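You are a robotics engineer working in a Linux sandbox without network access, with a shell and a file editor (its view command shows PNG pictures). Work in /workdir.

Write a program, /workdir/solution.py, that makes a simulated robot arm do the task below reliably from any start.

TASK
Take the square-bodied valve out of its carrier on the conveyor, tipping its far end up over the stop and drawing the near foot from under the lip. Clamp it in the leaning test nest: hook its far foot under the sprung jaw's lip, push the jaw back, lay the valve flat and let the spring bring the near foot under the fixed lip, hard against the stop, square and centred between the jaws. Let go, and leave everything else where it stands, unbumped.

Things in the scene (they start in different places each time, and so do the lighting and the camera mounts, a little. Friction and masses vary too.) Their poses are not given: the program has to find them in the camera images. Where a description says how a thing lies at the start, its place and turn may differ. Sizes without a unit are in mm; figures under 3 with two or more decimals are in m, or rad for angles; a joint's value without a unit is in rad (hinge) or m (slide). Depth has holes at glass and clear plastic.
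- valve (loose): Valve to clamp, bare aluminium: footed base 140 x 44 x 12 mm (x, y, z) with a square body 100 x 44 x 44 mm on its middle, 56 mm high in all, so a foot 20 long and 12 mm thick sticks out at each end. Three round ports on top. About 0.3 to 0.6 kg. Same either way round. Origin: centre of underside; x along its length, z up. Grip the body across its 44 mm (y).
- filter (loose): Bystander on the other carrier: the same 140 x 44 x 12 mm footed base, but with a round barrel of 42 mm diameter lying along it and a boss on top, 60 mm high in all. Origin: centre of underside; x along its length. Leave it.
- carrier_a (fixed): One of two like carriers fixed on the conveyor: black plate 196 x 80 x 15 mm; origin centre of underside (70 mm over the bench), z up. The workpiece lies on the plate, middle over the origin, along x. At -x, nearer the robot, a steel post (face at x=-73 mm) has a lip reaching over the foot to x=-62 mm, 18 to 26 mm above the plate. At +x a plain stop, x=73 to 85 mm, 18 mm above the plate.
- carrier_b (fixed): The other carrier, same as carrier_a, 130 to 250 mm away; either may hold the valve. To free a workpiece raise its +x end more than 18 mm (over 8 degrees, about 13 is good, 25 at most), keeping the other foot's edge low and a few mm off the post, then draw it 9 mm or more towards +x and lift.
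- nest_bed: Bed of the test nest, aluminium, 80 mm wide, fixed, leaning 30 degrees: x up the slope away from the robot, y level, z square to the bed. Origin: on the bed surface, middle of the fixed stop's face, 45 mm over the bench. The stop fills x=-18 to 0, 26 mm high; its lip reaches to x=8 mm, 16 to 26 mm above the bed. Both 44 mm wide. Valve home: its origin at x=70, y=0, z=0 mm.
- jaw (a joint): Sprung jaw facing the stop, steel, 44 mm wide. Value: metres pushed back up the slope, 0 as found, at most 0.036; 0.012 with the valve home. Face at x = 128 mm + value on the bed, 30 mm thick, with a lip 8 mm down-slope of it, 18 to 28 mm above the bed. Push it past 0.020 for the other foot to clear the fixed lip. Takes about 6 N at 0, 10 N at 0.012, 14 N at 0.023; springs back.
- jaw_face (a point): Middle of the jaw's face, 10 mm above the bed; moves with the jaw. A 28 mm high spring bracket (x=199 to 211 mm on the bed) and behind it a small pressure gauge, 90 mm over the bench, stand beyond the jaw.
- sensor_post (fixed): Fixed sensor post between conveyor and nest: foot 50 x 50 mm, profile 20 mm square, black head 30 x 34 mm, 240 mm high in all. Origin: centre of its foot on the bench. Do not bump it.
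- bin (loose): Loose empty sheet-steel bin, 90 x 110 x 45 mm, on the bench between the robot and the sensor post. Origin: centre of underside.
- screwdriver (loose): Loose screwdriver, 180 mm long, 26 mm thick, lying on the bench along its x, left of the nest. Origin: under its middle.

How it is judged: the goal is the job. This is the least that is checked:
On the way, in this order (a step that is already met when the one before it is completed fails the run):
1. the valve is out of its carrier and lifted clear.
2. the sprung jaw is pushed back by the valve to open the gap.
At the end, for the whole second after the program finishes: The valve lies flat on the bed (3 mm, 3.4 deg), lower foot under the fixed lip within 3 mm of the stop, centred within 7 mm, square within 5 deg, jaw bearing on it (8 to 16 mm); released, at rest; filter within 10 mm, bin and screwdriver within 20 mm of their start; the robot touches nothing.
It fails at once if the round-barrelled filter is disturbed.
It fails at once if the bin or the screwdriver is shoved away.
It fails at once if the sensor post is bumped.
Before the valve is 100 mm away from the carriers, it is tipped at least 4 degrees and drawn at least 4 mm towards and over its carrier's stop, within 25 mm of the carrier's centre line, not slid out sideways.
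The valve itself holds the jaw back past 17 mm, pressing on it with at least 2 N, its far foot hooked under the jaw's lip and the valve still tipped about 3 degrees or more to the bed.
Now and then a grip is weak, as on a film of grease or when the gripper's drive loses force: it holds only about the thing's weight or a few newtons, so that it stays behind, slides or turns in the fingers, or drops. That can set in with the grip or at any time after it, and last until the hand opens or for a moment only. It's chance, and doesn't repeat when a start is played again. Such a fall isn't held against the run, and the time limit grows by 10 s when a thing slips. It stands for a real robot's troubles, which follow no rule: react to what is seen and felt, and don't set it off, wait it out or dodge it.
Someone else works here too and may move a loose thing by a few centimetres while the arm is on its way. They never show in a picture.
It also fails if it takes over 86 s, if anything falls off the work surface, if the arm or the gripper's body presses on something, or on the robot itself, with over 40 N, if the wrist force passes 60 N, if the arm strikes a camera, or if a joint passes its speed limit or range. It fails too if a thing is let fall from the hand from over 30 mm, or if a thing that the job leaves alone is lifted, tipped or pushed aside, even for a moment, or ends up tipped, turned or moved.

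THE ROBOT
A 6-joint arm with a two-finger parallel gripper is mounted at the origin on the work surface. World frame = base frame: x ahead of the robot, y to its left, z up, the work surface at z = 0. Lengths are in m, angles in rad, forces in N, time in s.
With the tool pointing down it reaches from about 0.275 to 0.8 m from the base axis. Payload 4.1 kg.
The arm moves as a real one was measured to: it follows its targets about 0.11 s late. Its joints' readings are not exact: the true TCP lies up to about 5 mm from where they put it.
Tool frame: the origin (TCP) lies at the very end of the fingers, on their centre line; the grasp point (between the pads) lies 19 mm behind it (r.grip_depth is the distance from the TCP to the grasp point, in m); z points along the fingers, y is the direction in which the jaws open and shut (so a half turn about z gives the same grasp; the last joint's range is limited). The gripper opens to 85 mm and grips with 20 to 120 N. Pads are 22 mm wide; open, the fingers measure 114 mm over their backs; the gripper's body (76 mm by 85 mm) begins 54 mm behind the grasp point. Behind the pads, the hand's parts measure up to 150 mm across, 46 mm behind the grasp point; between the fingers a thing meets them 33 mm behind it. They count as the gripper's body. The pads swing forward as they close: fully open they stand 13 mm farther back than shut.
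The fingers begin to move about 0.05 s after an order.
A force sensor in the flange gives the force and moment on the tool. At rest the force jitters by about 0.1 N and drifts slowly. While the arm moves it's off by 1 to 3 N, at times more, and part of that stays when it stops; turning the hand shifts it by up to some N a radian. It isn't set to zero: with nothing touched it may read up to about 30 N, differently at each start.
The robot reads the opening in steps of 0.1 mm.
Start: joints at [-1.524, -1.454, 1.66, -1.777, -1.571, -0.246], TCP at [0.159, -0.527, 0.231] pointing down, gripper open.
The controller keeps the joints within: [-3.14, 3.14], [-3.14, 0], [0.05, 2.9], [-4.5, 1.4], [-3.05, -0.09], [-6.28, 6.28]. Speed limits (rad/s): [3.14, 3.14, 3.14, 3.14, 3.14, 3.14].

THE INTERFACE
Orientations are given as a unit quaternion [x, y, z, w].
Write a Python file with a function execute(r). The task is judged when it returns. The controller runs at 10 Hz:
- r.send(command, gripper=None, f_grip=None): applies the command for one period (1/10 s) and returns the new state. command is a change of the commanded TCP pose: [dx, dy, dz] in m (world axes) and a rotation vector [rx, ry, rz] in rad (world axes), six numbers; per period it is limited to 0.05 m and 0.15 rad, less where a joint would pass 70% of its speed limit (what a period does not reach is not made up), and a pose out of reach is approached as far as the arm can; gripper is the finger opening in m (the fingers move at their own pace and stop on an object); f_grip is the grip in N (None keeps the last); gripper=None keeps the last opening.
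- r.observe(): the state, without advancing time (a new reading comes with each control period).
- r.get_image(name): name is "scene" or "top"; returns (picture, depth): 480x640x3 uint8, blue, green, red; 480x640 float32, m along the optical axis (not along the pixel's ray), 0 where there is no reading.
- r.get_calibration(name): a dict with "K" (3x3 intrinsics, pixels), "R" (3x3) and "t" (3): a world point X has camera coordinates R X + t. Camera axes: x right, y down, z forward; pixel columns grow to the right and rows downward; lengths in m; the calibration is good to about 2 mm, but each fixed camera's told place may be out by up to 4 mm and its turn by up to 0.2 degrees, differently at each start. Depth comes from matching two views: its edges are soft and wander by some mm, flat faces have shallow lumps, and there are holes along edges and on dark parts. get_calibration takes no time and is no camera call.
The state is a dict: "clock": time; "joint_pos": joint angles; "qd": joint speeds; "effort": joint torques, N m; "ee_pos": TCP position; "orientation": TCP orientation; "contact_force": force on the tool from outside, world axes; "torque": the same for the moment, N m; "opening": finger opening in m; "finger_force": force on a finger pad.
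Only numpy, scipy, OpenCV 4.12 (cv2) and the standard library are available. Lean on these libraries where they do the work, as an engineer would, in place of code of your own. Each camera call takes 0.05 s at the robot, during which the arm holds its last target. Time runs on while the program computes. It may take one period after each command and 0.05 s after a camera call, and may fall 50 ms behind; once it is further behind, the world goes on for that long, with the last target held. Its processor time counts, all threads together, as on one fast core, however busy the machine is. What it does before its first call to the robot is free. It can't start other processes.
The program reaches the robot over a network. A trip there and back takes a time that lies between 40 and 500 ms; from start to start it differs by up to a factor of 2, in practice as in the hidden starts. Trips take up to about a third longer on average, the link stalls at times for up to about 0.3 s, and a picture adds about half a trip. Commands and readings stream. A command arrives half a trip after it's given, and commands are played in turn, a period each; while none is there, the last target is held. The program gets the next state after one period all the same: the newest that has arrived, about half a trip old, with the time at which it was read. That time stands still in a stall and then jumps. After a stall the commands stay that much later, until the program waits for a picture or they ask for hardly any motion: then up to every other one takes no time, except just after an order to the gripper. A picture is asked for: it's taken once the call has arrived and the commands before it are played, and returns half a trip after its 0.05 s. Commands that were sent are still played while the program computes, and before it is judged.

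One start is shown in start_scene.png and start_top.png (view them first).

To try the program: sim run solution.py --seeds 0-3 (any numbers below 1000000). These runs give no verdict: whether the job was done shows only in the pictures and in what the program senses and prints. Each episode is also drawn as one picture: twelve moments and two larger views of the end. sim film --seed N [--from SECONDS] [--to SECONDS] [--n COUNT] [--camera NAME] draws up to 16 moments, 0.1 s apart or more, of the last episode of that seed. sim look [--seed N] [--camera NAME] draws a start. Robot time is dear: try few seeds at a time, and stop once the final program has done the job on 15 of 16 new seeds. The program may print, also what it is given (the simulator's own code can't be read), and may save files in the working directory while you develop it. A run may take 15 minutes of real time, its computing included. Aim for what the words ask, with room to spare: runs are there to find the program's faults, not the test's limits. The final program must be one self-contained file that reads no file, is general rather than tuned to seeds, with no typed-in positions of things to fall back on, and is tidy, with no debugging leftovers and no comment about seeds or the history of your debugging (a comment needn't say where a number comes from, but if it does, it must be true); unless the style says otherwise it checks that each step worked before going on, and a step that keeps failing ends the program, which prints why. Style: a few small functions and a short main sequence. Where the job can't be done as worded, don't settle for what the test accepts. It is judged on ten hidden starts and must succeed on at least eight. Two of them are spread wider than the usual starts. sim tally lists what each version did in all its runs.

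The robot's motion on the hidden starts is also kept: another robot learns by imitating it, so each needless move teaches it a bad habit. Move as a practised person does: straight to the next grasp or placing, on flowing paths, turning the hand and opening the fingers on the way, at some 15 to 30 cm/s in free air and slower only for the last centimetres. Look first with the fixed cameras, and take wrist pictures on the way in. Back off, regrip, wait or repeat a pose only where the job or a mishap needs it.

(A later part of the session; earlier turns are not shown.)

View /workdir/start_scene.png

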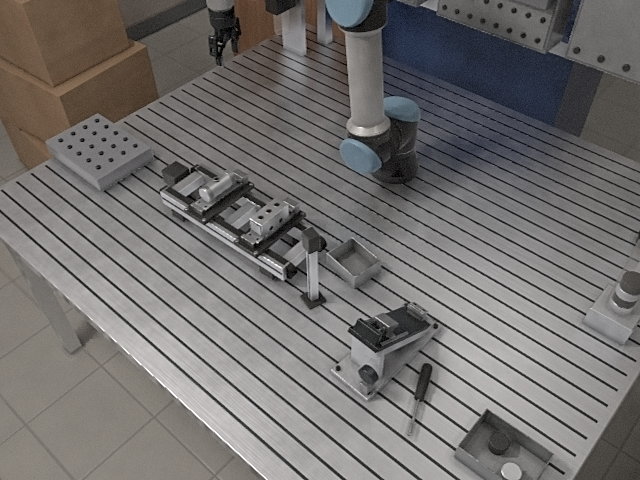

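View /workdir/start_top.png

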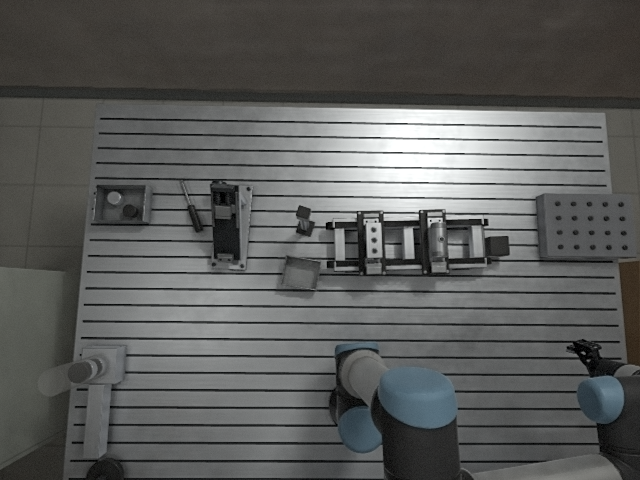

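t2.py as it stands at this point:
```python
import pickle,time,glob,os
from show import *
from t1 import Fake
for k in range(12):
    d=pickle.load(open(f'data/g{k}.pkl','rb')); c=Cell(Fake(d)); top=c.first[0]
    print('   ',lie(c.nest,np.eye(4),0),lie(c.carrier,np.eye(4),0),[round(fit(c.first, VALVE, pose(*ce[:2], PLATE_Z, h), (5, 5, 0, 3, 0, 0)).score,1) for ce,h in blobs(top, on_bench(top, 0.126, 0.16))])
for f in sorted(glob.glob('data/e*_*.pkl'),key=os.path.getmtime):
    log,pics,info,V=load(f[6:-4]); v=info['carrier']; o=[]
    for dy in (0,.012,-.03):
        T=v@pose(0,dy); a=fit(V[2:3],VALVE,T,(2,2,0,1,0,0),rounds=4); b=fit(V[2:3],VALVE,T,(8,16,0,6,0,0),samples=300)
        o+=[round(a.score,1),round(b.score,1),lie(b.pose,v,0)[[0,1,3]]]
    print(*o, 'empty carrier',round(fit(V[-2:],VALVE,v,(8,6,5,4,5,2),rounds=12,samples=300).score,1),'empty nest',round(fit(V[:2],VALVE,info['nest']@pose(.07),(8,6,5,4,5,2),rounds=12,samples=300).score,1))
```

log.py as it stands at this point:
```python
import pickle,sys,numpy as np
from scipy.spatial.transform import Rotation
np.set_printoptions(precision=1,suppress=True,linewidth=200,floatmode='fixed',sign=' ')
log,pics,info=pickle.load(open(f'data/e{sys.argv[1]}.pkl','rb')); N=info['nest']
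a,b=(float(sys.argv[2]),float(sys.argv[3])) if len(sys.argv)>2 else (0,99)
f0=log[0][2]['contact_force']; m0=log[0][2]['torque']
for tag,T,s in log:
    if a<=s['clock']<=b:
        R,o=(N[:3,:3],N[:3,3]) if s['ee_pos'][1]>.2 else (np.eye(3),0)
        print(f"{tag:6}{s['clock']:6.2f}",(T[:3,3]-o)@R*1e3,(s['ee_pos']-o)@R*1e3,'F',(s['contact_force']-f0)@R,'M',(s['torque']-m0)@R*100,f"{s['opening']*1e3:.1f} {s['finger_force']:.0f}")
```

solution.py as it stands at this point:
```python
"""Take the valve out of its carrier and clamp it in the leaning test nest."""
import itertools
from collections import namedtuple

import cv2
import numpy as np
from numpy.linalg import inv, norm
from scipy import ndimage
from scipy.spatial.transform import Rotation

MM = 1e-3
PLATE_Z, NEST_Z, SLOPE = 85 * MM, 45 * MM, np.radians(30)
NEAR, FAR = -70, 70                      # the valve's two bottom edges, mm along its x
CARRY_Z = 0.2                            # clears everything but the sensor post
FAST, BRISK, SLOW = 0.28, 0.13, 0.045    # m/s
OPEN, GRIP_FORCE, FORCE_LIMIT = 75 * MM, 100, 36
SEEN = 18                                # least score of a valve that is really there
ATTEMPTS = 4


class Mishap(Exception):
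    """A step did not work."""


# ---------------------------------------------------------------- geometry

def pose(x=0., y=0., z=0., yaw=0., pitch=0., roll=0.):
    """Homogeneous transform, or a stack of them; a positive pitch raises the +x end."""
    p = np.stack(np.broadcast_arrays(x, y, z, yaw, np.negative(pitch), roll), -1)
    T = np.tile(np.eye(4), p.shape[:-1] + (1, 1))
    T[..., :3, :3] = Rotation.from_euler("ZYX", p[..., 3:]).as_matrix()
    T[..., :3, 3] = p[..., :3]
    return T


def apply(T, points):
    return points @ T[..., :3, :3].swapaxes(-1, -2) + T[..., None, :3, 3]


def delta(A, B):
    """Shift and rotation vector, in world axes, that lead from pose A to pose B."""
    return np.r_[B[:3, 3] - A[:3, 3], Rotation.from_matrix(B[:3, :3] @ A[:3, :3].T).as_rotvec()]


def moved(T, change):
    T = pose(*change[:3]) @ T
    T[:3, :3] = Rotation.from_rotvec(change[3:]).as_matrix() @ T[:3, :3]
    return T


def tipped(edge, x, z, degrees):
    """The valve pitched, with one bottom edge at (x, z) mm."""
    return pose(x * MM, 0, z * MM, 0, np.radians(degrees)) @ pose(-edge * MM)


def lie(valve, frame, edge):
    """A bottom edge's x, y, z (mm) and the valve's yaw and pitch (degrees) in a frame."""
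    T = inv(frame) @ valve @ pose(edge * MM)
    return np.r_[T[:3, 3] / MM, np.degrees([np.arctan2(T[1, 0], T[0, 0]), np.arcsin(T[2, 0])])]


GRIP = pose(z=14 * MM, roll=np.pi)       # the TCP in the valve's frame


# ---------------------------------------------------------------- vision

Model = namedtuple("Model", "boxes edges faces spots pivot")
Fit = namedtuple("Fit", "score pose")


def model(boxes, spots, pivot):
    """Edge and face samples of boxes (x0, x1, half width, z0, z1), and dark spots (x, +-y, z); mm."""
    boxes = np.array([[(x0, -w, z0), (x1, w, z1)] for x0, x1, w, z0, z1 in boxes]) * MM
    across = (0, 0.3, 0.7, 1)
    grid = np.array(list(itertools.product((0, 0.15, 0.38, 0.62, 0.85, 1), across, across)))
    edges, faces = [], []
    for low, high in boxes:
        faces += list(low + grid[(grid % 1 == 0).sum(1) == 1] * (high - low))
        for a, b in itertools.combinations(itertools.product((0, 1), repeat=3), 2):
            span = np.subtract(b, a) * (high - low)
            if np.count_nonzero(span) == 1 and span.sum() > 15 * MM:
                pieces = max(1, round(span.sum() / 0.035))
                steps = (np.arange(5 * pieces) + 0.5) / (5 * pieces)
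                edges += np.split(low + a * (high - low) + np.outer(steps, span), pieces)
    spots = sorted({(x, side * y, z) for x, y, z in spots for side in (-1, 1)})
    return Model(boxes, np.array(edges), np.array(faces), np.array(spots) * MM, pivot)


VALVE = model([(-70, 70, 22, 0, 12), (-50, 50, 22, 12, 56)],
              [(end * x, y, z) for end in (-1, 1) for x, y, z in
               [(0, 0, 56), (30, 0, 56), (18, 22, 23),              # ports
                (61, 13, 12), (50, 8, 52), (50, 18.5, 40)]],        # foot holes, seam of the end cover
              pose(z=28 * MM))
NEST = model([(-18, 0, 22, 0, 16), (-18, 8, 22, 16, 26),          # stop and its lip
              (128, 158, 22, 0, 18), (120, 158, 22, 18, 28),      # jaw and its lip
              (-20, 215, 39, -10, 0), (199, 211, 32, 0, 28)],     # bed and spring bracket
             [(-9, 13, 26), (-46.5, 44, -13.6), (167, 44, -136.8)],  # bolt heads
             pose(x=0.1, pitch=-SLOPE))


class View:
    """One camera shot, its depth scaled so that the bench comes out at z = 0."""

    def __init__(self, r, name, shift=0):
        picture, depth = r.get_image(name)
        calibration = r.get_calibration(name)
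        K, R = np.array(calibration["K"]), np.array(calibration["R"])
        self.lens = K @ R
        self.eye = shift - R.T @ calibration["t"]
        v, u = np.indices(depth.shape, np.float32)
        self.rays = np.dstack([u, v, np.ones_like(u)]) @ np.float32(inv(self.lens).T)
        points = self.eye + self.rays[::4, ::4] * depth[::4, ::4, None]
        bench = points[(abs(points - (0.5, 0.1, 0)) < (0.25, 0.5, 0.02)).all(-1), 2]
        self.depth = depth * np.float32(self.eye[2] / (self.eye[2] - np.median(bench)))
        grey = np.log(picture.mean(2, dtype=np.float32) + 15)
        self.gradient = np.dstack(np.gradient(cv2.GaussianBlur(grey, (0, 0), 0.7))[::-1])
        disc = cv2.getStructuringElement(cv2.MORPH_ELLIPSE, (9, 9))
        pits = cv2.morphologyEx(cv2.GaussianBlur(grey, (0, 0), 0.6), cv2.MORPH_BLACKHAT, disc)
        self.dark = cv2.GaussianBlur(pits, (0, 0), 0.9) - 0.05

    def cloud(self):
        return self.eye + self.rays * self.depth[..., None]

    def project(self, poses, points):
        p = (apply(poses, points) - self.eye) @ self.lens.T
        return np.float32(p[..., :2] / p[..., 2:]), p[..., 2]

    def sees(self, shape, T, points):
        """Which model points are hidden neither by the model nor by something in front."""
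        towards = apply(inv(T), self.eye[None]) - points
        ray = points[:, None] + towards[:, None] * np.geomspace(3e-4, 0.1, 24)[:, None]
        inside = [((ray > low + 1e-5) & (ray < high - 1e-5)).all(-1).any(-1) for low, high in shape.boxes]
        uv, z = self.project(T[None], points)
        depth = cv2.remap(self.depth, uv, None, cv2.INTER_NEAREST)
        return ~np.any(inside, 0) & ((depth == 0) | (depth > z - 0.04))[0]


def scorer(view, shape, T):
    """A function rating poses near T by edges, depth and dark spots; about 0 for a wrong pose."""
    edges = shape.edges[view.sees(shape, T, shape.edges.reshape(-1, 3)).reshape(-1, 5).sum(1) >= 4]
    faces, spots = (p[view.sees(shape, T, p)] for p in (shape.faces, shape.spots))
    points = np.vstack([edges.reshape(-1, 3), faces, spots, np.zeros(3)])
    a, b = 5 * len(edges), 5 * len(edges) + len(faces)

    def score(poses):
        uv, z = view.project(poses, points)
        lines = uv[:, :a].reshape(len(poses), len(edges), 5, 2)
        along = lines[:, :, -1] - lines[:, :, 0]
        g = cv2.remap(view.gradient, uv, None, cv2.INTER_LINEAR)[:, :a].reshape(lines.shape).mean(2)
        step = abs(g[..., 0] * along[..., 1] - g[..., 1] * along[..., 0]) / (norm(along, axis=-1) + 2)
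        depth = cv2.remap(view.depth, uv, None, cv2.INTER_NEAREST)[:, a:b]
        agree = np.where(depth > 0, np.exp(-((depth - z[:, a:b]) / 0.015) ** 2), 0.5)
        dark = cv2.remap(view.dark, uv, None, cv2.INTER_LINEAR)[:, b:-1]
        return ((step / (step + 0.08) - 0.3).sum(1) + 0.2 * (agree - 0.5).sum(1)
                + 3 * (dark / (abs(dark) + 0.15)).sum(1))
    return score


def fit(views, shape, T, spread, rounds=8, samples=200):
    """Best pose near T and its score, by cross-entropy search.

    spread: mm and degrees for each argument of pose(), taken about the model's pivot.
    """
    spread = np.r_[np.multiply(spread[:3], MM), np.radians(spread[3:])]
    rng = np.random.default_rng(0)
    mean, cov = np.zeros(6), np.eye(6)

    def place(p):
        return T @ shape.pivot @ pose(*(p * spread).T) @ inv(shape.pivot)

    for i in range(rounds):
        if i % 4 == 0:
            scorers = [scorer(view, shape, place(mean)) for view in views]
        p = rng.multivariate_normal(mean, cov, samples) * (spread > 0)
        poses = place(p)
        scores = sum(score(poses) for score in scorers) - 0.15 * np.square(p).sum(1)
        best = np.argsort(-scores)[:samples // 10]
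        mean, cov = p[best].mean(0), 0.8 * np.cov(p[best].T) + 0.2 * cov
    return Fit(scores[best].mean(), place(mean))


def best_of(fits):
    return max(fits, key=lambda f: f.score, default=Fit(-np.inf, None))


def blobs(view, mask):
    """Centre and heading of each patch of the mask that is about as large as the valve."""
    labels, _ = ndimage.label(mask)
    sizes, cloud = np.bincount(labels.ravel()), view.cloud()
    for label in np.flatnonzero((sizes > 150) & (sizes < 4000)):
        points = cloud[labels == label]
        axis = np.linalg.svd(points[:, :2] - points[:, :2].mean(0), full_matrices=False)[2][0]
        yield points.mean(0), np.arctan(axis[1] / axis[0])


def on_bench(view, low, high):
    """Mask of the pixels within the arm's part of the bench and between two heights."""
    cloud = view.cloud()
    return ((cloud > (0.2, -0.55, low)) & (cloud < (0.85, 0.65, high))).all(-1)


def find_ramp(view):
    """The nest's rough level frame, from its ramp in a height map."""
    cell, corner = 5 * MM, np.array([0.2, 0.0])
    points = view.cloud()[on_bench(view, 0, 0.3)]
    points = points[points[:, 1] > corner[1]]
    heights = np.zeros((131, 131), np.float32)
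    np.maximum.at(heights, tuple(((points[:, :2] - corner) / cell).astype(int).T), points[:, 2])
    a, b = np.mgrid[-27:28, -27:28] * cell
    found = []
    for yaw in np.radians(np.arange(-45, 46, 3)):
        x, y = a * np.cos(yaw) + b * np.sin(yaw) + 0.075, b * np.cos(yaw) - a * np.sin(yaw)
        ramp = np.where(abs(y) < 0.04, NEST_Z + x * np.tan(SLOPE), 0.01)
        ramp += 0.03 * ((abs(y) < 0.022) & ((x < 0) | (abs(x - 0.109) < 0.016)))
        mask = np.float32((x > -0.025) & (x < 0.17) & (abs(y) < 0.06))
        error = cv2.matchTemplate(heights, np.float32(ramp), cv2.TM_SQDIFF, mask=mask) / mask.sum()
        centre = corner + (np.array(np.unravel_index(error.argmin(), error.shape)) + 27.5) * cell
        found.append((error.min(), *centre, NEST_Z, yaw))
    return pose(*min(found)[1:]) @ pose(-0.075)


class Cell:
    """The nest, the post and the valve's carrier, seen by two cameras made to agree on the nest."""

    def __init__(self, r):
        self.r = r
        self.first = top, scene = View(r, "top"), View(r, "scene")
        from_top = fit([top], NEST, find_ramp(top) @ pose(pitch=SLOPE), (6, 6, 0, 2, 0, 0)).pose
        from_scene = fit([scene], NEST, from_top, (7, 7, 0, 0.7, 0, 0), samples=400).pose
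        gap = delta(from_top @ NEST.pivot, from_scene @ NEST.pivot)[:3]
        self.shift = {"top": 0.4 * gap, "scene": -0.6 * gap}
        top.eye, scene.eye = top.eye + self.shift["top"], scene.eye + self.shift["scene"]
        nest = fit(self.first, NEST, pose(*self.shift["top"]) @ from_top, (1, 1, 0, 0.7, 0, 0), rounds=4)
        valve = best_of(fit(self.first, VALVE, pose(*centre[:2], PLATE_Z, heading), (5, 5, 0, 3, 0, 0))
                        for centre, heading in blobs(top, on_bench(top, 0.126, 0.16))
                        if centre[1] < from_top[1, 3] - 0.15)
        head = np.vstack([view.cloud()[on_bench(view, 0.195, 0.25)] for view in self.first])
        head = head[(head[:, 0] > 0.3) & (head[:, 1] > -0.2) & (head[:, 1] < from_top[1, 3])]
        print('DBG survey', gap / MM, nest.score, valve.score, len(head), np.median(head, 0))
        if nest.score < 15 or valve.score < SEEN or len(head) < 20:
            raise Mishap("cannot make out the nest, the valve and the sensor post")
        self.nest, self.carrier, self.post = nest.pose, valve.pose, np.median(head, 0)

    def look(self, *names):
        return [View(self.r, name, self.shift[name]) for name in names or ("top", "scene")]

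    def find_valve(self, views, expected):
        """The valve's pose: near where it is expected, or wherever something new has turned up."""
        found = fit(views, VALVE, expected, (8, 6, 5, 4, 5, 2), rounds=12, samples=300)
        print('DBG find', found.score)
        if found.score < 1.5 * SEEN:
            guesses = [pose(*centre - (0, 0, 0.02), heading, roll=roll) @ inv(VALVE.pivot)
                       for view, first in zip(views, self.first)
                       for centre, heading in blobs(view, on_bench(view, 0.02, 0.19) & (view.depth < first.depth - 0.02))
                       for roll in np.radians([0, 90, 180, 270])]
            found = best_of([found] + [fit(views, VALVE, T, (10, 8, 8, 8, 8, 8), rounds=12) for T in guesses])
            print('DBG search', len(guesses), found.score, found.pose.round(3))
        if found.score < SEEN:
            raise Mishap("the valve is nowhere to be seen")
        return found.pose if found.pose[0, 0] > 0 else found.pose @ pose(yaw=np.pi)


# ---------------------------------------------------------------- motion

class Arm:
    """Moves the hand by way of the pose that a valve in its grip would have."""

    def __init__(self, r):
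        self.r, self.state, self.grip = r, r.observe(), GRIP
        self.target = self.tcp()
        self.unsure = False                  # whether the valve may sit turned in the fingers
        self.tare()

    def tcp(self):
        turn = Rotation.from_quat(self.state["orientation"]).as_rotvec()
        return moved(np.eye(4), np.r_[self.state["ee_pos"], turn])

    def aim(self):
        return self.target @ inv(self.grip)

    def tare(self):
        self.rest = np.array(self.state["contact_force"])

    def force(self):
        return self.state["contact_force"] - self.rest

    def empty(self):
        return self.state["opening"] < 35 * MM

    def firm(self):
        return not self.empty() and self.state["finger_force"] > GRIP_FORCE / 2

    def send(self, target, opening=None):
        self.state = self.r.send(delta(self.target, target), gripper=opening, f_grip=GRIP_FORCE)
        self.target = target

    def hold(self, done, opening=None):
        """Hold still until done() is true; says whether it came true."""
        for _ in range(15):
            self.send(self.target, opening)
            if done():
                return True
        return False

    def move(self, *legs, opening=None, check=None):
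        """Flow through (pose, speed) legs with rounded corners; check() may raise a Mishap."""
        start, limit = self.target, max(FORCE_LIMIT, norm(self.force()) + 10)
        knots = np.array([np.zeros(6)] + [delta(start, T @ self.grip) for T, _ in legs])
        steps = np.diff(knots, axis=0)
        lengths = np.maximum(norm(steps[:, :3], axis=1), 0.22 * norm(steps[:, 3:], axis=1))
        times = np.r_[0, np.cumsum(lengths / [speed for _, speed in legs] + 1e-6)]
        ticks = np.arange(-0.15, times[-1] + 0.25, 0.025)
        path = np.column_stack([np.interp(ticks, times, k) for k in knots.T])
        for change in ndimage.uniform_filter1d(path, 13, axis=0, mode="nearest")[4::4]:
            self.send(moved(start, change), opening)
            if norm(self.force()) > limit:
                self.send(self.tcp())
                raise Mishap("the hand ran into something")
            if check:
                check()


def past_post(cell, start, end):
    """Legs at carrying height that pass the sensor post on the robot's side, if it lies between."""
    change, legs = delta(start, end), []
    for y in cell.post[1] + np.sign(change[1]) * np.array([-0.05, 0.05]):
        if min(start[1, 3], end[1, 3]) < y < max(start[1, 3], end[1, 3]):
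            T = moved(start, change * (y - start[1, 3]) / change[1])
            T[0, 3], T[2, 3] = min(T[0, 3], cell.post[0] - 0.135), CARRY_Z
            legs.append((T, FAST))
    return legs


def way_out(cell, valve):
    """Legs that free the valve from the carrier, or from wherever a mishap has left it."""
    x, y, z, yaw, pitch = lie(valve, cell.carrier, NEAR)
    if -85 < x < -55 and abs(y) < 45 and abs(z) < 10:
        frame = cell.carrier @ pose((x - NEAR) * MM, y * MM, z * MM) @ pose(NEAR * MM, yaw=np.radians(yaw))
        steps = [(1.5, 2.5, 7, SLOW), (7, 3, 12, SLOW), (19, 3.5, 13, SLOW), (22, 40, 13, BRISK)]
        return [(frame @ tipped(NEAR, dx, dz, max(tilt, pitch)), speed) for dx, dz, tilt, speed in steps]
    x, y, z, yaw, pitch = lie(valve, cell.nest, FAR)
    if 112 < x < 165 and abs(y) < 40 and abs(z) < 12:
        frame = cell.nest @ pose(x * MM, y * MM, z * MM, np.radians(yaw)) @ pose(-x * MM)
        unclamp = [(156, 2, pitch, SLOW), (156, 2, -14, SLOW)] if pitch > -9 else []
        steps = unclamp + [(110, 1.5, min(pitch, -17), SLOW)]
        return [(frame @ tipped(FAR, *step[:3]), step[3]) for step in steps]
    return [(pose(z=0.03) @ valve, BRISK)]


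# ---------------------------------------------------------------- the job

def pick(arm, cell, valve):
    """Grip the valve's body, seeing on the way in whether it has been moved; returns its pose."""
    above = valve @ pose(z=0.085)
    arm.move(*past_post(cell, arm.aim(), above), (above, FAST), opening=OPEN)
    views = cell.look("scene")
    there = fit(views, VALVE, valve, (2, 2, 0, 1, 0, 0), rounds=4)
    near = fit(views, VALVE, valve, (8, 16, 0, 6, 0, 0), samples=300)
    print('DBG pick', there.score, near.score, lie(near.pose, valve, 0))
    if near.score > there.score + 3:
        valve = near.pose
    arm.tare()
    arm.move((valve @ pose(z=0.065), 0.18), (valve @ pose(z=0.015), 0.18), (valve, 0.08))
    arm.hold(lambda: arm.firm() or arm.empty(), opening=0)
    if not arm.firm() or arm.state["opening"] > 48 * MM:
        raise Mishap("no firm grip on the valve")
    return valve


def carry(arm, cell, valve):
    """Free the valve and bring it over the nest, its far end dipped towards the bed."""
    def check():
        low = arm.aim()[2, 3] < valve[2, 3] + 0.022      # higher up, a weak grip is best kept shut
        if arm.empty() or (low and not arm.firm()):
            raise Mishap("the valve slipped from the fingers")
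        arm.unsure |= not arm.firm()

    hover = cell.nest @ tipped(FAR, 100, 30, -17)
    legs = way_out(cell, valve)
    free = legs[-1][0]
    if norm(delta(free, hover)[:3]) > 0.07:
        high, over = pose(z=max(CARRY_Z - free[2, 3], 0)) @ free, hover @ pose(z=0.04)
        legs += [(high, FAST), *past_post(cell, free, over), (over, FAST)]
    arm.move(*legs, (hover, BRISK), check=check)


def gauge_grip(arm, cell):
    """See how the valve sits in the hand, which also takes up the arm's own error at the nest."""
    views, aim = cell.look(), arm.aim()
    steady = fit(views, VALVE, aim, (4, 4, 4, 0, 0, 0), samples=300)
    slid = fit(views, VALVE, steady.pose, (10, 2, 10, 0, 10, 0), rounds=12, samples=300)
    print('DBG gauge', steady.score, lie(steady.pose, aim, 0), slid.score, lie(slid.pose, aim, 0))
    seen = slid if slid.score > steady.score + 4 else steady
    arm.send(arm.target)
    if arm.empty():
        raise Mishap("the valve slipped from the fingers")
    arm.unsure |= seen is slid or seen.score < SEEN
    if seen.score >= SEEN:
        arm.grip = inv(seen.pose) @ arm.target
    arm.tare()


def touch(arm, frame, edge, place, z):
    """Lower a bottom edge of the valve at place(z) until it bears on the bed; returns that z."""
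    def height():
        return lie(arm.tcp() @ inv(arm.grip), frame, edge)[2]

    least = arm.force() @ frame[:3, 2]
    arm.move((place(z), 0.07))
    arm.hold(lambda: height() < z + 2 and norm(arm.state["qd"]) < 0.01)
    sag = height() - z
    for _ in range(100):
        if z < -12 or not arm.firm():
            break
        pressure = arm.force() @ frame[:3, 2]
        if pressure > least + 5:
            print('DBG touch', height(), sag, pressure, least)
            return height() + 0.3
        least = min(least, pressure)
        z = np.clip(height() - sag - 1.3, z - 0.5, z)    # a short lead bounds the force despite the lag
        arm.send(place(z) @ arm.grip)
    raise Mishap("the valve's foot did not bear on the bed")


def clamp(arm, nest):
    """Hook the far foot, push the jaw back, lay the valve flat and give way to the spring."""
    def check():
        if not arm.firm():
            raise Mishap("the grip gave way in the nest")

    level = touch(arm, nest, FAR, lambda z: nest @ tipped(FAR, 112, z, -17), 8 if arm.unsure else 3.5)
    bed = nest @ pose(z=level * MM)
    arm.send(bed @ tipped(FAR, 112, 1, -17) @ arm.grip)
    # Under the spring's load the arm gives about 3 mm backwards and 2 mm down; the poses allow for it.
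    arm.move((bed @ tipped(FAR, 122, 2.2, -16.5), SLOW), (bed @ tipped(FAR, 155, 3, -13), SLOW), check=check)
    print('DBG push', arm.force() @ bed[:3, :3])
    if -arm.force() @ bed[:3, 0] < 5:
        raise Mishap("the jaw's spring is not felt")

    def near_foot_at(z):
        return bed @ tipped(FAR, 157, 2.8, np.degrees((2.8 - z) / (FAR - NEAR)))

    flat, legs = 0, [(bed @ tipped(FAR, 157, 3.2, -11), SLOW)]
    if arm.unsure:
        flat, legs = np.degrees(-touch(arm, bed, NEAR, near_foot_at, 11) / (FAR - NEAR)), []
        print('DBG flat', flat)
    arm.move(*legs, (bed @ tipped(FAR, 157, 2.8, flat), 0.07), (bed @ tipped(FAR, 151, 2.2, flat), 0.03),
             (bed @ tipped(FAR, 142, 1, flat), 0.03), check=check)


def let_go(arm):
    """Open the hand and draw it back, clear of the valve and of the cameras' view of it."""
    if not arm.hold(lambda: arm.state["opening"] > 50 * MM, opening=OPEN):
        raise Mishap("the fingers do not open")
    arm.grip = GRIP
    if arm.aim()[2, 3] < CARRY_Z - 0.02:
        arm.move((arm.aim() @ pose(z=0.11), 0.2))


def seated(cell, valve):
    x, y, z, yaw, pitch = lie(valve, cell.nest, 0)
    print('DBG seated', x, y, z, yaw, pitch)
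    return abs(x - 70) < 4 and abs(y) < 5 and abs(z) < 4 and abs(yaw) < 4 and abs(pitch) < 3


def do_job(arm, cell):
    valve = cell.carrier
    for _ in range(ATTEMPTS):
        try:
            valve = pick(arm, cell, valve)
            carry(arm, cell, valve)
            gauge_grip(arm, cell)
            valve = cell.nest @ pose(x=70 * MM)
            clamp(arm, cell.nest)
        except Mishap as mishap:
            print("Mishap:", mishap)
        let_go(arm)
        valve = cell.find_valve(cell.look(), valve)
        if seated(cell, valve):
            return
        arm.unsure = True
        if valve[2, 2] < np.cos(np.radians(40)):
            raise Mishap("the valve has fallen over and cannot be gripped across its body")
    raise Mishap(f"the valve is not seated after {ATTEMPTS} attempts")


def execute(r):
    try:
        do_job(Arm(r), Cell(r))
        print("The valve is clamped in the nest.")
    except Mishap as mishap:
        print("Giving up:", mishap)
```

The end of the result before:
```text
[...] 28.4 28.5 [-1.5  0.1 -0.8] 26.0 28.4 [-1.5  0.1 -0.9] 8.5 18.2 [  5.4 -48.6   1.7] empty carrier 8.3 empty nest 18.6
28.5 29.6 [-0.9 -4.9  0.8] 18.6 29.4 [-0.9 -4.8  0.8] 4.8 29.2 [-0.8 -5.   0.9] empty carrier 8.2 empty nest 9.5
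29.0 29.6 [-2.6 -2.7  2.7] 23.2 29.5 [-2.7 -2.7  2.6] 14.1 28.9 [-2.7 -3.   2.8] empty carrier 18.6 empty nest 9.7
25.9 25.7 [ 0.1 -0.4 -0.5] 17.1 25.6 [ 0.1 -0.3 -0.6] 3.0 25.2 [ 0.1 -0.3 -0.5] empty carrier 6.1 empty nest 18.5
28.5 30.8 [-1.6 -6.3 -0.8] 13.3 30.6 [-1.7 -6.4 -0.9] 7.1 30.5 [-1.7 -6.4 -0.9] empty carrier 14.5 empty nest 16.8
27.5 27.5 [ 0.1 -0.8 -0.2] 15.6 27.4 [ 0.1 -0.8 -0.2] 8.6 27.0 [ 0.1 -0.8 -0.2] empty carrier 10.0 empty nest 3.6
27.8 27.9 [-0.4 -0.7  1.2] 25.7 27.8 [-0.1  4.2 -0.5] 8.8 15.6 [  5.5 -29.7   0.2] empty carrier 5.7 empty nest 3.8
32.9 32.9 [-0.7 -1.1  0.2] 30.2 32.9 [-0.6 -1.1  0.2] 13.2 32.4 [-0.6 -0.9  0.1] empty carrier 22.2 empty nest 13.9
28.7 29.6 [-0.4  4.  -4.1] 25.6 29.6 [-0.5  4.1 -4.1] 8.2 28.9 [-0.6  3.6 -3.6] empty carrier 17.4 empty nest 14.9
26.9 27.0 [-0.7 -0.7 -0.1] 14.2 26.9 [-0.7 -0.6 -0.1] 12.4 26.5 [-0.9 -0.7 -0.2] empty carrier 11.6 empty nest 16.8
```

```bash
cd /workdir; python3 - <<'E'
s=open('solution.py').read()
def rep(a,b):
    global s
    assert s.count(a)==1,a
    s=s.replace(a,b)
rep("SEEN = 18 ","SEEN = 24 ")
rep("0.2 * (agree - 0.5)","0.4 * (agree - 0.6)")
a=s.index("    there = fit("); b=s.index("    arm.tare()\n    arm.move((valve @ pose(z=0.065)")
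s=s[:a]+'''    seen = best_of(fit(views, VALVE, valve @ pose(y=y), (6, 8, 0, 5, 0, 0)) for y in (-0.025, 0, 0.025))
    print('DBG pick', seen.score, lie(seen.pose, valve, 0))
    if seen.score > 0.8 * SEEN and max(abs(lie(seen.pose, valve, edge)[1]) for edge in (NEAR, FAR)) > 11:
        valve = seen.pose
'''+s[b:]
open('solution.py','w').write(s)
E
sed -i "s/^    for s in Pool.*/    print(run(('all',9,.7,0)))/" ev.py; export OMP_NUM_THREADS=1 OPENBLAS_NUM_THREADS=1; python3 ev.py; python3 t2.py | sed 's/np.float64//g' | grep -v DBG | sed 's/.*empty carrier//; s/.*\] \[(/[(/' | paste -s
cat > hook.py <<'E'

def HOOK(s, tag, T, k):
    n = getattr(s, 'n', 0); s.cnt = getattr(s, 'cnt', {}); s.cnt[tag] = s.cnt.get(tag, 0) + 1
    if n == 0 and eval(WHEN, dict(tag=tag, T=T, c=s.cell, cnt=s.cnt[tag])): n = 1; print('INDUCED at', s.r.observe()['clock'], T[:3, 3])
    if n:
        if n <= 3: k['gripper'] = .047
        elif n == 4 and k.get('gripper') is None: k['gripper'] = 0
        s.n = n + 1
E
t(){ (cat solution.py wrap.py hook.py; echo "WHEN = \"$2\"") > drop$1.py; sim run drop$1.py --seeds $1 | grep -v -e 'printed:' -e survey; }
declare -f t > t.sh
t 4 "tag=='carry' and T[1,3]>c.post[1]-.04"; t 5 "tag=='carry' and T[1,3]>-.17";  t 6 "tag=='touch'"; t 7 "tag=='clamp' and cnt==9"
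```

```text
steady xyz | slid x z pitch | gain | end x y z yaw pitch | scores
('all', 9, 0.7, 0)
  mean [-2.1  0.  -0.1 -3.2 -0.4 -1.7 -0.4 -0.6 -0.1  0.7  0.6 -0.3 40.9 43.2]
  std  [1.8 2.6 1.5 2.  1.2 1.4 2.4 1.4 1.3 0.6 1.  0.5 5.  3.2] maxgain 2.8
[(21.9), (36.0), (58.1)]	[(34.7), (13.6), (61.6)]	[(20.2), (57.6), (35.8)]	[(30.5), (33.3), (54.3)]	[(24.6), (30.6), (49.8)]	[(18.8), (59.7), (36.6)]	[(22.0), (63.8), (31.6)]	[(13.3), (33.5), (57.1)]	[(19.5), (53.9), (33.7)]	[(13.1), (38.8), (49.9)]	[(33.6), (59.7), (37.3)]	[(10.6), (56.1), (37.1)]	 5.1 empty nest 6.6	 -3.0 empty nest 11.9	 8.6 empty nest 11.9	 3.0 empty nest 4.7	 11.9 empty nest 4.0	 1.2 empty nest 11.6	 9.5 empty nest 12.1	 0.5 empty nest -2.1	 1.1 empty nest -2.6	 9.8 empty nest 11.6	 11.8 empty nest 9.8	 -3.0 empty nest 12.3
seed 4: ran (15.27 s, 0.81 s of it while the program computed)
  peaks (forces smoothed over 0.04 s; joint_speed as a share of its limit): {'wrist_N': 8.69, 'joint_speed': 0.25}
    DBG pick 28.253117983524817 [ 0.51 -0.16  0.   -0.56  0.  ]
    INDUCED at 9.3917 [0.38 0.15 0.21]
    Mishap: the valve slipped from the fingers
    DBG find 4.581501881204541
    DBG search 4 19.340174547429434 [[ 0.94 -0.16  0.29  0.34]
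     [ 0.32  0.13 -0.94  0.33]
     [ 0.12  0.98  0.17  0.02]
     [ 0.    0.    0.    1.  ]]
    Giving up: the valve is nowhere to be seen
    grip ['pick@6.6:102N/43', 'carry@10.0:0N/47']
    saved 444_17963
seed 4 drawn, picture: /workdir/pics/film_27_4.png
1 run
seed 5: ran (13.41 s, 1.06 s of it while the program computed)
  peaks (forces smoothed over 0.04 s; joint_speed as a share of its limit): {'wrist_N': 8.6, 'joint_speed': 0.19}
    DBG pick 31.31525920117907 [-0.33 -5.67  0.   -0.38  0.  ]
    INDUCED at 8.2667 [ 0.54 -0.15  0.21]
    Mishap: the valve slipped from the fingers
    DBG find 15.742608767484905
    DBG search 8 45.91434906712022 [[ 0.99  0.06  0.08  0.55]
     [-0.08  0.07  0.99 -0.19]
     [ 0.06 -0.99  0.08  0.08]
     [ 0.    0.    0.    1.  ]]
    DBG seated 46.60540587624629 -571.7291726969349 15.624269315667238 -14.789841737019364 -25.813596201226115
    Giving up: the valve has fallen over and cannot be gripped across its body
    grip ['pick@6.0:102N/43', 'carry@8.8:47N/44']
    saved 435_17976
seed 5 drawn, picture: /workdir/pics/film_28_5.png
1 run
seed 6: stopped at 12.74 s: the force at the wrist passed 60 N (12.74 s, 0.64 s of it while the program computed)
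  peaks (forces smoothed over 0.04 s; joint_speed as a share of its limit): {'wrist_N': 60.3, 'joint_speed': 0.25}
    DBG pick 31.862206220617274 [-3.04  0.63  0.   -0.36  0.  ]
    DBG gauge 35.65976333768115 [-3.75  0.02  0.54 -0.   -0.  ] 36.73236838802972 [-4.64 -0.48  2.33 -0.   -2.47]
    INDUCED at 11.6083 [0.39 0.32 0.12]
    grip ['pick@5.5:101N/43', 'touch@12.1:0N/45', 'touch@12.4:66N/43']
    saved 388_17989
seed 6 drawn, picture: /workdir/pics/film_29_6.png
1 run
seed 7: ran (42.5 s, 1.48 s of it while the program computed)
  peaks (forces smoothed over 0.04 s; joint_speed as a share of its limit): {'wrist_N': 40.53, 'joint_speed': 0.27}
    DBG pick 25.98216798959707 [-0.07  0.45  0.   -0.33  0.  ]
    DBG gauge 42.60216307904708 [-0.56 -3.13 -3.08  0.    0.  ] 45.379000963721566 [-3.59 -3.39  0.79 -0.   -5.08]
    DBG touch -0.27980600073136336 -0.22214055673517485 6.183869100795804 -0.1832504994568422
    INDUCED at 15.7667 [0.43 0.38 0.12]
    Mishap: the grip gave way in the nest
    DBG find 28.76824340662799
    DBG search 8 46.512646912189595 [[ 0.96  0.13 -0.26  0.41]
     [-0.11  0.99  0.09  0.38]
     [ 0.27 -0.06  0.96  0.08]
     [ 0.    0.    0.    1.  ]]
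    DBG seated 41.886862334154 -2.4044886326195503 15.862561655222457 1.4362127405518554 -14.193912623627844
    DBG pick 25.20570499364088 [-0.22 -0.23  0.    0.06 -0.  ]
    DBG gauge 42.46242459432206 [ 2.45 -1.9   0.84  0.   -0.  ] 44.419776485474536 [ 1.12 -2.07  3.46 -0.   -2.89]
    DBG touch -0.25426311363957455 -0.1668421674630407 5.952172867026555 0.0
    DBG push [-11.    -1.73   4.28]
    DBG touch -0.15885140547670526 -0.5175190749760965 4.4597489652710705 -0.6412630297920724
    DBG flat -0.05776584821705824
    DBG find 43.61090464964595
    DBG seated 70.40850749384047 -1.8462141732855097 1.2471974102577776 0.29152429291377574 1.348252508607971
    The valve is clamped in the nest.
    grip ['pick@6.2:102N/43', 'clamp@16.3:0N/47', 'let_go@16.6:98N/43', 'let_go@16.8:0N/49', 'pick@22.3:98N/43', 'let_go@38.9:0N/51']
    saved 377_18025
seed 7 drawn, picture: /workdir/pics/film_30_7.png
1 run
```

```bash
cd /workdir; sim film --seed 4 --from 9.6 --to 11.2 --n 8; sim film --seed 5 --from 8.5 --to 9.7 --n 8; python3 log.py 388_17989 11.4 13
```

View /workdir/pics/film_27_4.png

View /workdir/pics/film_28_5.png

```text
picture: /workdir/pics/part_0_4.png
picture: /workdir/pics/part_1_5.png
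gauge_ 11.61 [ 37.2   0.0  63.9] [36.8 -0.1 63.7] F [-7.0 -0.3 -0.2] M [-8.0 75.9 -8.6] 43.1 101
touch  11.68 [37.8 -0.0 62.7] [36.7 -0.1 63.6] F [-7.4 -0.8 -0.3] M [ -7.7  75.5 -10.7] 43.1 101
touch  11.82 [39.5 -0.0 59.6] [36.7 -0.1 63.7] F [-7.3 -0.5 -0.2] M [ -7.3  75.7 -10.1] 43.1 101
touch  11.93 [42.2 -0.0 54.6] [36.8 -0.0 63.7] F [-7.1 -1.0 -0.1] M [-7.1 77.1 -9.3] 43.1 101
touch  12.03 [45.6 -0.0 48.5] [36.8 -0.0 63.7] F [-7.4 -0.6 -0.2] M [ -6.9  74.9 -10.1] 43.1 101
touch  12.10 [48.8 -0.0 42.7] [36.8 -0.1 63.5] F [-6.1 -0.6  2.8] M [ -9.5  55.9 -10.7] 45.5 0
touch  12.22 [51.1 -0.0 38.5] [38.1 -0.0 62.3] F [-5.5 -0.6  3.1] M [ -5.6  55.9 -10.3] 47.0 0
touch  12.22 [52.3 -0.0 36.2] [38.1 -0.0 62.3] F [-5.5 -0.6  3.1] M [ -5.6  55.9 -10.3] 47.0 0
touch  12.42 [52.6 -0.0 35.7] [ 42.3   0.1  54.9] F [-1.2  0.5 22.2] M [  4.9 180.2 -17.2] 42.9 66
touch  12.53 [52.6 -0.0 35.7] [ 47.7   0.3  49.1] F [ 6.0 -1.2 30.5] M [-28.7  55.2   2.0] 42.4 101
```

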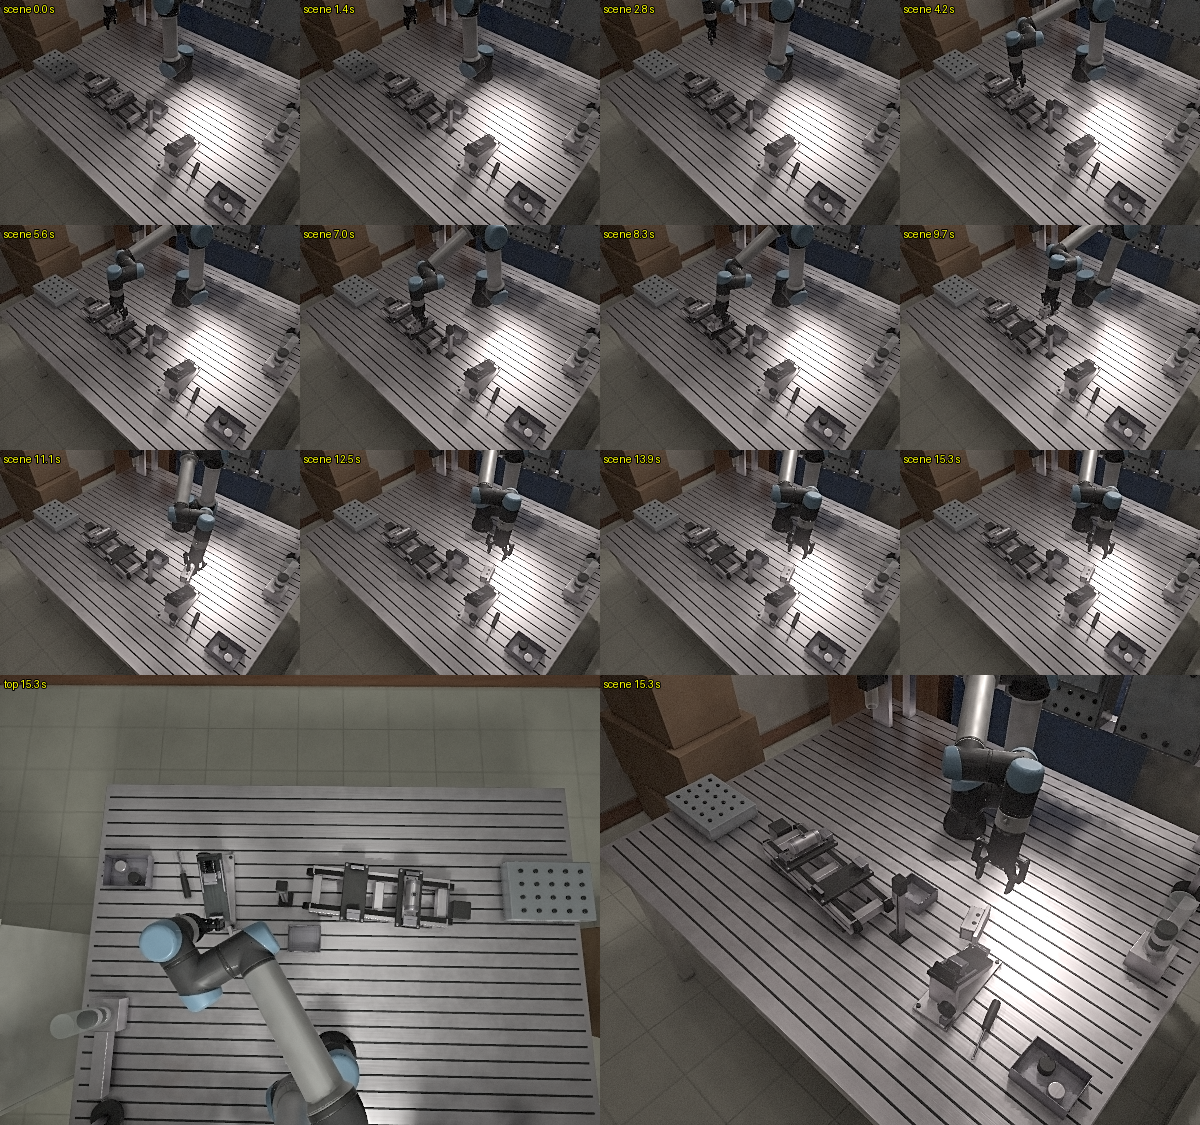

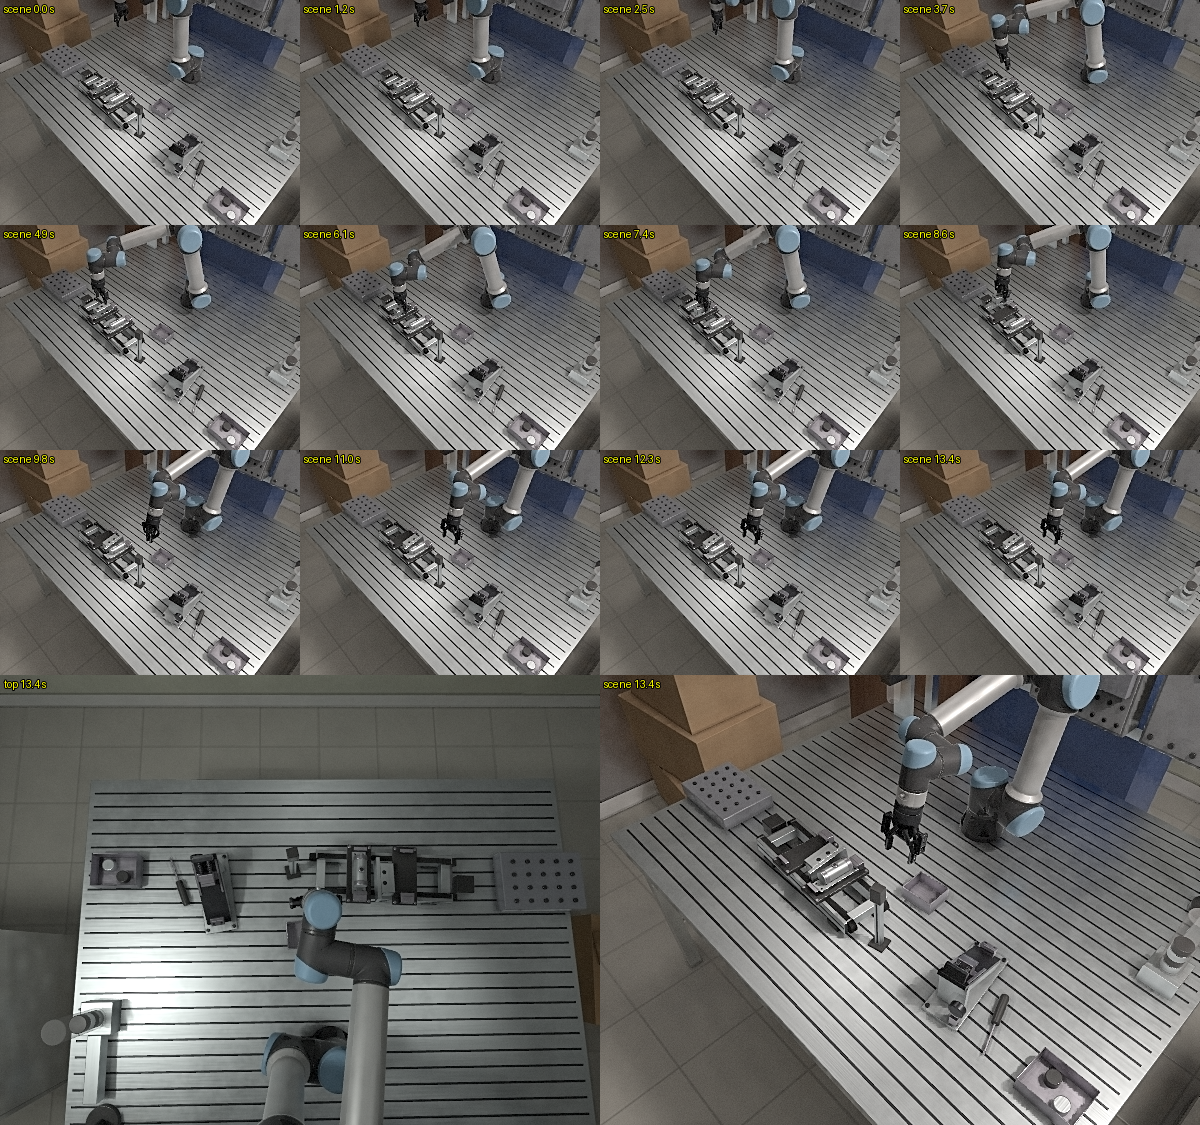

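```bash
cd /workdir; python3 - <<'E'
s=open('solution.py').read()
def rep(a,b):
    global s
    assert s.count(a)==1,a
    s=s.replace(a,b)
rep('''    def send(self''','''    def check_grip(self):
        if not self.firm():
            raise Mishap("the grip gave way")

    def send(self''')
rep('''    def check():
        if not arm.firm():
            raise Mishap("the grip gave way in the nest")

''','')
a=s.index("def clamp"); s=s[:a]+s[a:].replace("check=check","check=arm.check_grip")
rep("arm.move((place(z), 0.07))","arm.move((place(z), 0.06), check=arm.check_grip if arm.firm() else None)")
rep('''        if z < -12 or not arm.firm():
            break
''','''        arm.check_grip()
        if z < -12:
            break
''')
open('solution.py','w').write(s)
E
cat solution.py wrap.py > dev.py; sim run dev.py --seeds 12-23 | grep -v -e drawn -e 'printed:' -e survey -e 'DBG find' -e 'DBG push' | sed -E 's/([0-9]\.[0-9]{2})[0-9]+/\1/g; s/\(forces smoothed.*limit\)//'
```

```text
seed 12: ran (20.18 s, 0.76 s of it while the program computed)
  peaks : {'wrist_N': 18.39, 'joint_speed': 0.25}
    DBG pick 27.40 [-1.66 -0.69  0.    0.2   0.  ]
    DBG gauge 43.48 [-0.59 -0.2   0.06  0.    0.  ] 43.95 [-1.1  -0.12 -0.32  0.   -0.98]
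    DBG touch 1.41 -0.52 6.04 -0.21
    DBG seated 67.15 -0.31 -0.16 0.48 -1.50
    The valve is clamped in the nest.
    grip ['pick@5.2:102N/43', 'let_go@16.8:0N/47']
    saved 451_18079
seed 13: stopped at 17.70 s: the arm or the gripper's body pressed on something with over 40 N (gripper body on valve_c1) (17.7 s, 0.67 s of it while the program computed)
  peaks : {'wrist_N': 16.35, 'joint_speed': 0.25}
    DBG pick 30.07 [-2.26 -3.51  0.    0.16  0.  ]
    DBG gauge 41.26 [-2.52  0.37 -0.21 -0.    0.  ] 41.82 [-2.66  0.35  0.66  0.   -0.65]
    DBG touch -3.89 -0.22 5.24 0.0
    grip ['pick@5.4:102N/43']
    saved 423_18079
seed 14: ran (45.66 s, 1.49 s of it while the program computed)
  peaks : {'wrist_N': 40.84, 'joint_speed': 0.32}
    DBG pick 22.69 [ 0.17  1.27  0.   -1.47  0.  ]
    DBG gauge 36.26 [-2.96  4.18 -3.52  0.    0.  ] 40.03 [-6.07  4.1  -3.66 -0.   -2.86]
    DBG touch 1.68 -0.28 4.95 -0.38
    DBG search 8 33.40 [[ 0.84 -0.16 -0.52  0.49]
     [ 0.14  0.99 -0.08  0.37]
     [ 0.52 -0.    0.85  0.09]
     [ 0.    0.    0.    1.  ]]
    DBG seated 76.38 -1.62 4.40 0.66 1.57
    DBG pick 15.13 [-0.45  0.4   0.    1.13 -0.  ]
    DBG gauge 35.65 [ 4.8   4.15 -1.   -0.   -0.  ] 40.49 [ 2.36  4.09  1.86 -0.   -3.61]
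    DBG touch 0.00 -0.30 5.92 0.0
    DBG touch 2.25 -0.70 7.80 2.50
    DBG flat -1.04
    DBG seated 67.13 -1.03 -0.35 1.41 -0.73
    The valve is clamped in the nest.
    grip ['pick@6.1:101N/43', 'let_go@18.1:0N/44', 'pick@23.7:101N/43', 'let_go@42.0:0N/61']
    saved 422_18097
seed 15: ran (20.93 s, 0.76 s of it while the program computed)
  peaks : {'wrist_N': 18.9, 'joint_speed': 0.28}
    DBG pick 27.42 [-0.75  1.56  0.    0.65  0.  ]
    DBG gauge 43.06 [-0.39  3.59 -0.39 -0.   -0.  ] 42.33 [-2.4   4.06  2.42 -0.   -3.04]
    DBG touch -0.36 -0.24 6.56 -0.60
    DBG seated 69.36 -0.64 0.50 1.71 -0.24
    The valve is clamped in the nest.
    grip ['pick@5.5:102N/43', 'let_go@17.5:0N/59']
    saved 412_18081
seed 16: ran (20.51 s, 0.79 s of it while the program computed)
  peaks : {'wrist_N': 17.85, 'joint_speed': 0.33}
    DBG pick 29.65 [1.86 3.51 0.   2.7  0.  ]
    DBG gauge 38.37 [-0.45 -1.24 -1.15  0.   -0.  ] 40.52 [-2.86 -0.78  0.41 -0.   -3.09]
    DBG touch -0.68 -0.26 4.70 -0.32
    DBG seated 69.73 -0.38 1.58 1.40 -0.98
    The valve is clamped in the nest.
    grip ['pick@4.8:102N/43', 'let_go@17.1:0N/48']
    saved 343_18095
seed 17: ran (31.38 s, 0.68 s of it while the program computed)
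  peaks : {'wrist_N': 22.82, 'joint_speed': 0.2}
    DBG pick 31.27 [-1.27 -5.37  0.    0.09  0.  ]
    DBG gauge 41.79 [-1.33  3.24 -6.32  0.   -0.  ] 39.35 [-2.46  2.91 -3.41 -0.   -2.64]
    DBG touch -0.70 -0.28 6.57 -0.36
    DBG touch -6.14 -0.63 5.71 -0.14
    DBG flat 2.39
    DBG seated 72.73 0.86 -0.22 0.78 1.29
    The valve is clamped in the nest.
    grip ['pick@5.9:102N/43', 'carry@8.4:33N/44', 'carry@8.6:102N/43', 'let_go@27.8:0N/55']
    saved 478_18102
seed 18: ran (19.78 s, 0.72 s of it while the program computed)
  peaks : {'wrist_N': 18.37, 'joint_speed': 0.26}
    DBG pick 31.01 [-1.64 -0.09  0.   -0.2   0.  ]
    DBG gauge 31.01 [ 2.1   2.95  0.76 -0.   -0.  ] 30.94 [2.2  3.02 0.25 0.   0.65]
    DBG touch 0.82 -0.21 6.95 -0.55
    DBG seated 71.20 3.74 2.55 2.87 -1.04
    The valve is clamped in the nest.
    grip ['pick@5.6:102N/43', 'let_go@16.6:0N/50']
    saved 460_18097
seed 19: ran (49.46 s, 2.48 s of it while the program computed)
  peaks : {'wrist_N': 45.31, 'joint_speed': 0.27}
    DBG pick 32.28 [-3.02 -1.09  0.    0.3   0.  ]
    DBG gauge 42.40 [ 0.35  1.87  1.48 -0.    0.  ] 42.68 [-0.18  1.71  3.34  0.   -1.38]
    DBG touch -1.82 -0.26 7.42 0.0
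    Mishap: the hand ran into something
    DBG search 12 35.57 [[ 0.94 -0.2  -0.29  0.37]
     [ 0.19  0.98 -0.04  0.37]
     [ 0.29 -0.02  0.96  0.08]
     [ 0.    0.    0.    1.  ]]
    DBG seated 46.06 -0.33 17.32 0.95 -13.27
    DBG pick 23.67 [-1.02  1.23 -0.    0.53 -0.  ]
    DBG gauge 40.74 [ 1.46  3.64  0.86  0.   -0.  ] 42.08 [ 1.27  2.68  4.88 -0.   -2.83]
    DBG touch 1.61 -0.36 4.97 -0.21
    Mishap: the hand ran into something
    DBG search 8 35.77 [[ 0.94 -0.2  -0.28  0.38]
     [ 0.19  0.98 -0.06  0.37]
     [ 0.28  0.    0.96  0.09]
     [ 0.    0.    0.    1.  ]]
    DBG seated 49.39 -1.24 17.84 0.62 -13.59
    DBG pick 27.77 [-1.96  0.22 -0.    0.03 -0.  ]
    DBG gauge 43.17 [ 0.9   3.31  0.01 -0.   -0.  ] 43.76 [ 0.63  3.29  0.89 -0.   -0.79]
    DBG touch 1.55 -0.27 5.03 0.0
    DBG touch 1.20 -0.46 10.23 4.08
    DBG flat -0.61
    DBG seated 67.94 -0.09 2.02 0.09 -1.47
    The valve is clamped in the nest.
    grip ['pick@5.6:101N/43', 'let_go@16.1:0N/50', 'pick@21.2:100N/43', 'let_go@28.6:0N/50', 'pick@33.4:100N/43', 'let_go@46.2:0N/51']
    saved 341_18139
seed 20: ran (20.15 s, 0.78 s of it while the program computed)
  peaks : {'wrist_N': 16.92, 'joint_speed': 0.28}
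    DBG pick 31.68 [-1.04  2.67  0.   -0.72  0.  ]
    DBG gauge 46.59 [-0.42 -3.01  1.44  0.   -0.  ] 46.38 [-0.79 -3.    1.98  0.   -0.75]
    DBG touch 1.19 -0.24 4.73 -0.27
    DBG seated 66.91 1.07 1.61 0.23 -1.74
    The valve is clamped in the nest.
    grip ['pick@4.9:101N/43', 'let_go@16.7:0N/49']
    saved 410_18113
seed 21: ran (21.72 s, 1.15 s of it while the program computed)
  peaks : {'wrist_N': 17.44, 'joint_speed': 0.2}
    DBG pick 27.41 [ 0.03 -2.52  0.    2.99  0.  ]
    DBG gauge 28.91 [-0.83  2.98  1.27 -0.   -0.  ] 27.54 [-2.12  2.71  1.44  0.   -2.4 ]
    DBG touch 2.13 -0.30 5.35 -0.81
    DBG search 8 25.12 [[ 0.85  0.04 -0.53  0.6 ]
     [-0.03  1.    0.03  0.29]
     [ 0.53 -0.01  0.85  0.08]
     [ 0.    0.    0.    1.  ]]
    DBG seated 70.45 -0.55 2.06 0.38 1.78
    The valve is clamped in the nest.
    grip ['pick@5.8:102N/43', 'let_go@17.7:0N/50']
    saved 538_18114
seed 22: ran (20.27 s, 0.74 s of it while the program computed)
  peaks : {'wrist_N': 20.74, 'joint_speed': 0.2}
    DBG pick 25.61 [ 0.4   0.43  0.   -0.92  0.  ]
    DBG gauge 35.34 [-0.41  1.19  1.51 -0.   -0.  ] 34.18 [-0.81  1.14  2.2   0.   -1.93]
    DBG touch 0.34 -0.22 5.33 -0.06
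    DBG seated 69.67 -1.09 1.63 -0.08 -1.83
    The valve is clamped in the nest.
    grip ['pick@5.9:102N/43', 'let_go@17.0:0N/51']
    saved 487_18118
seed 23: ran (21.03 s, 0.71 s of it while the program computed)
  peaks : {'wrist_N': 17.3, 'joint_speed': 0.25}
    DBG pick 22.81 [-1.61  2.91  0.   -1.84  0.  ]
    DBG gauge 40.31 [ 1.31  0.    1.11 -0.   -0.  ] 37.31 [-0.98 -0.31  0.4  -0.   -0.85]
    DBG touch 0.58 -0.31 4.64 -0.37
    DBG seated 70.41 -0.54 0.31 -0.76 1.32
    The valve is clamped in the nest.
    grip ['pick@5.4:102N/43', 'let_go@17.5:1N/44']
    saved 480_18128
12 run
```

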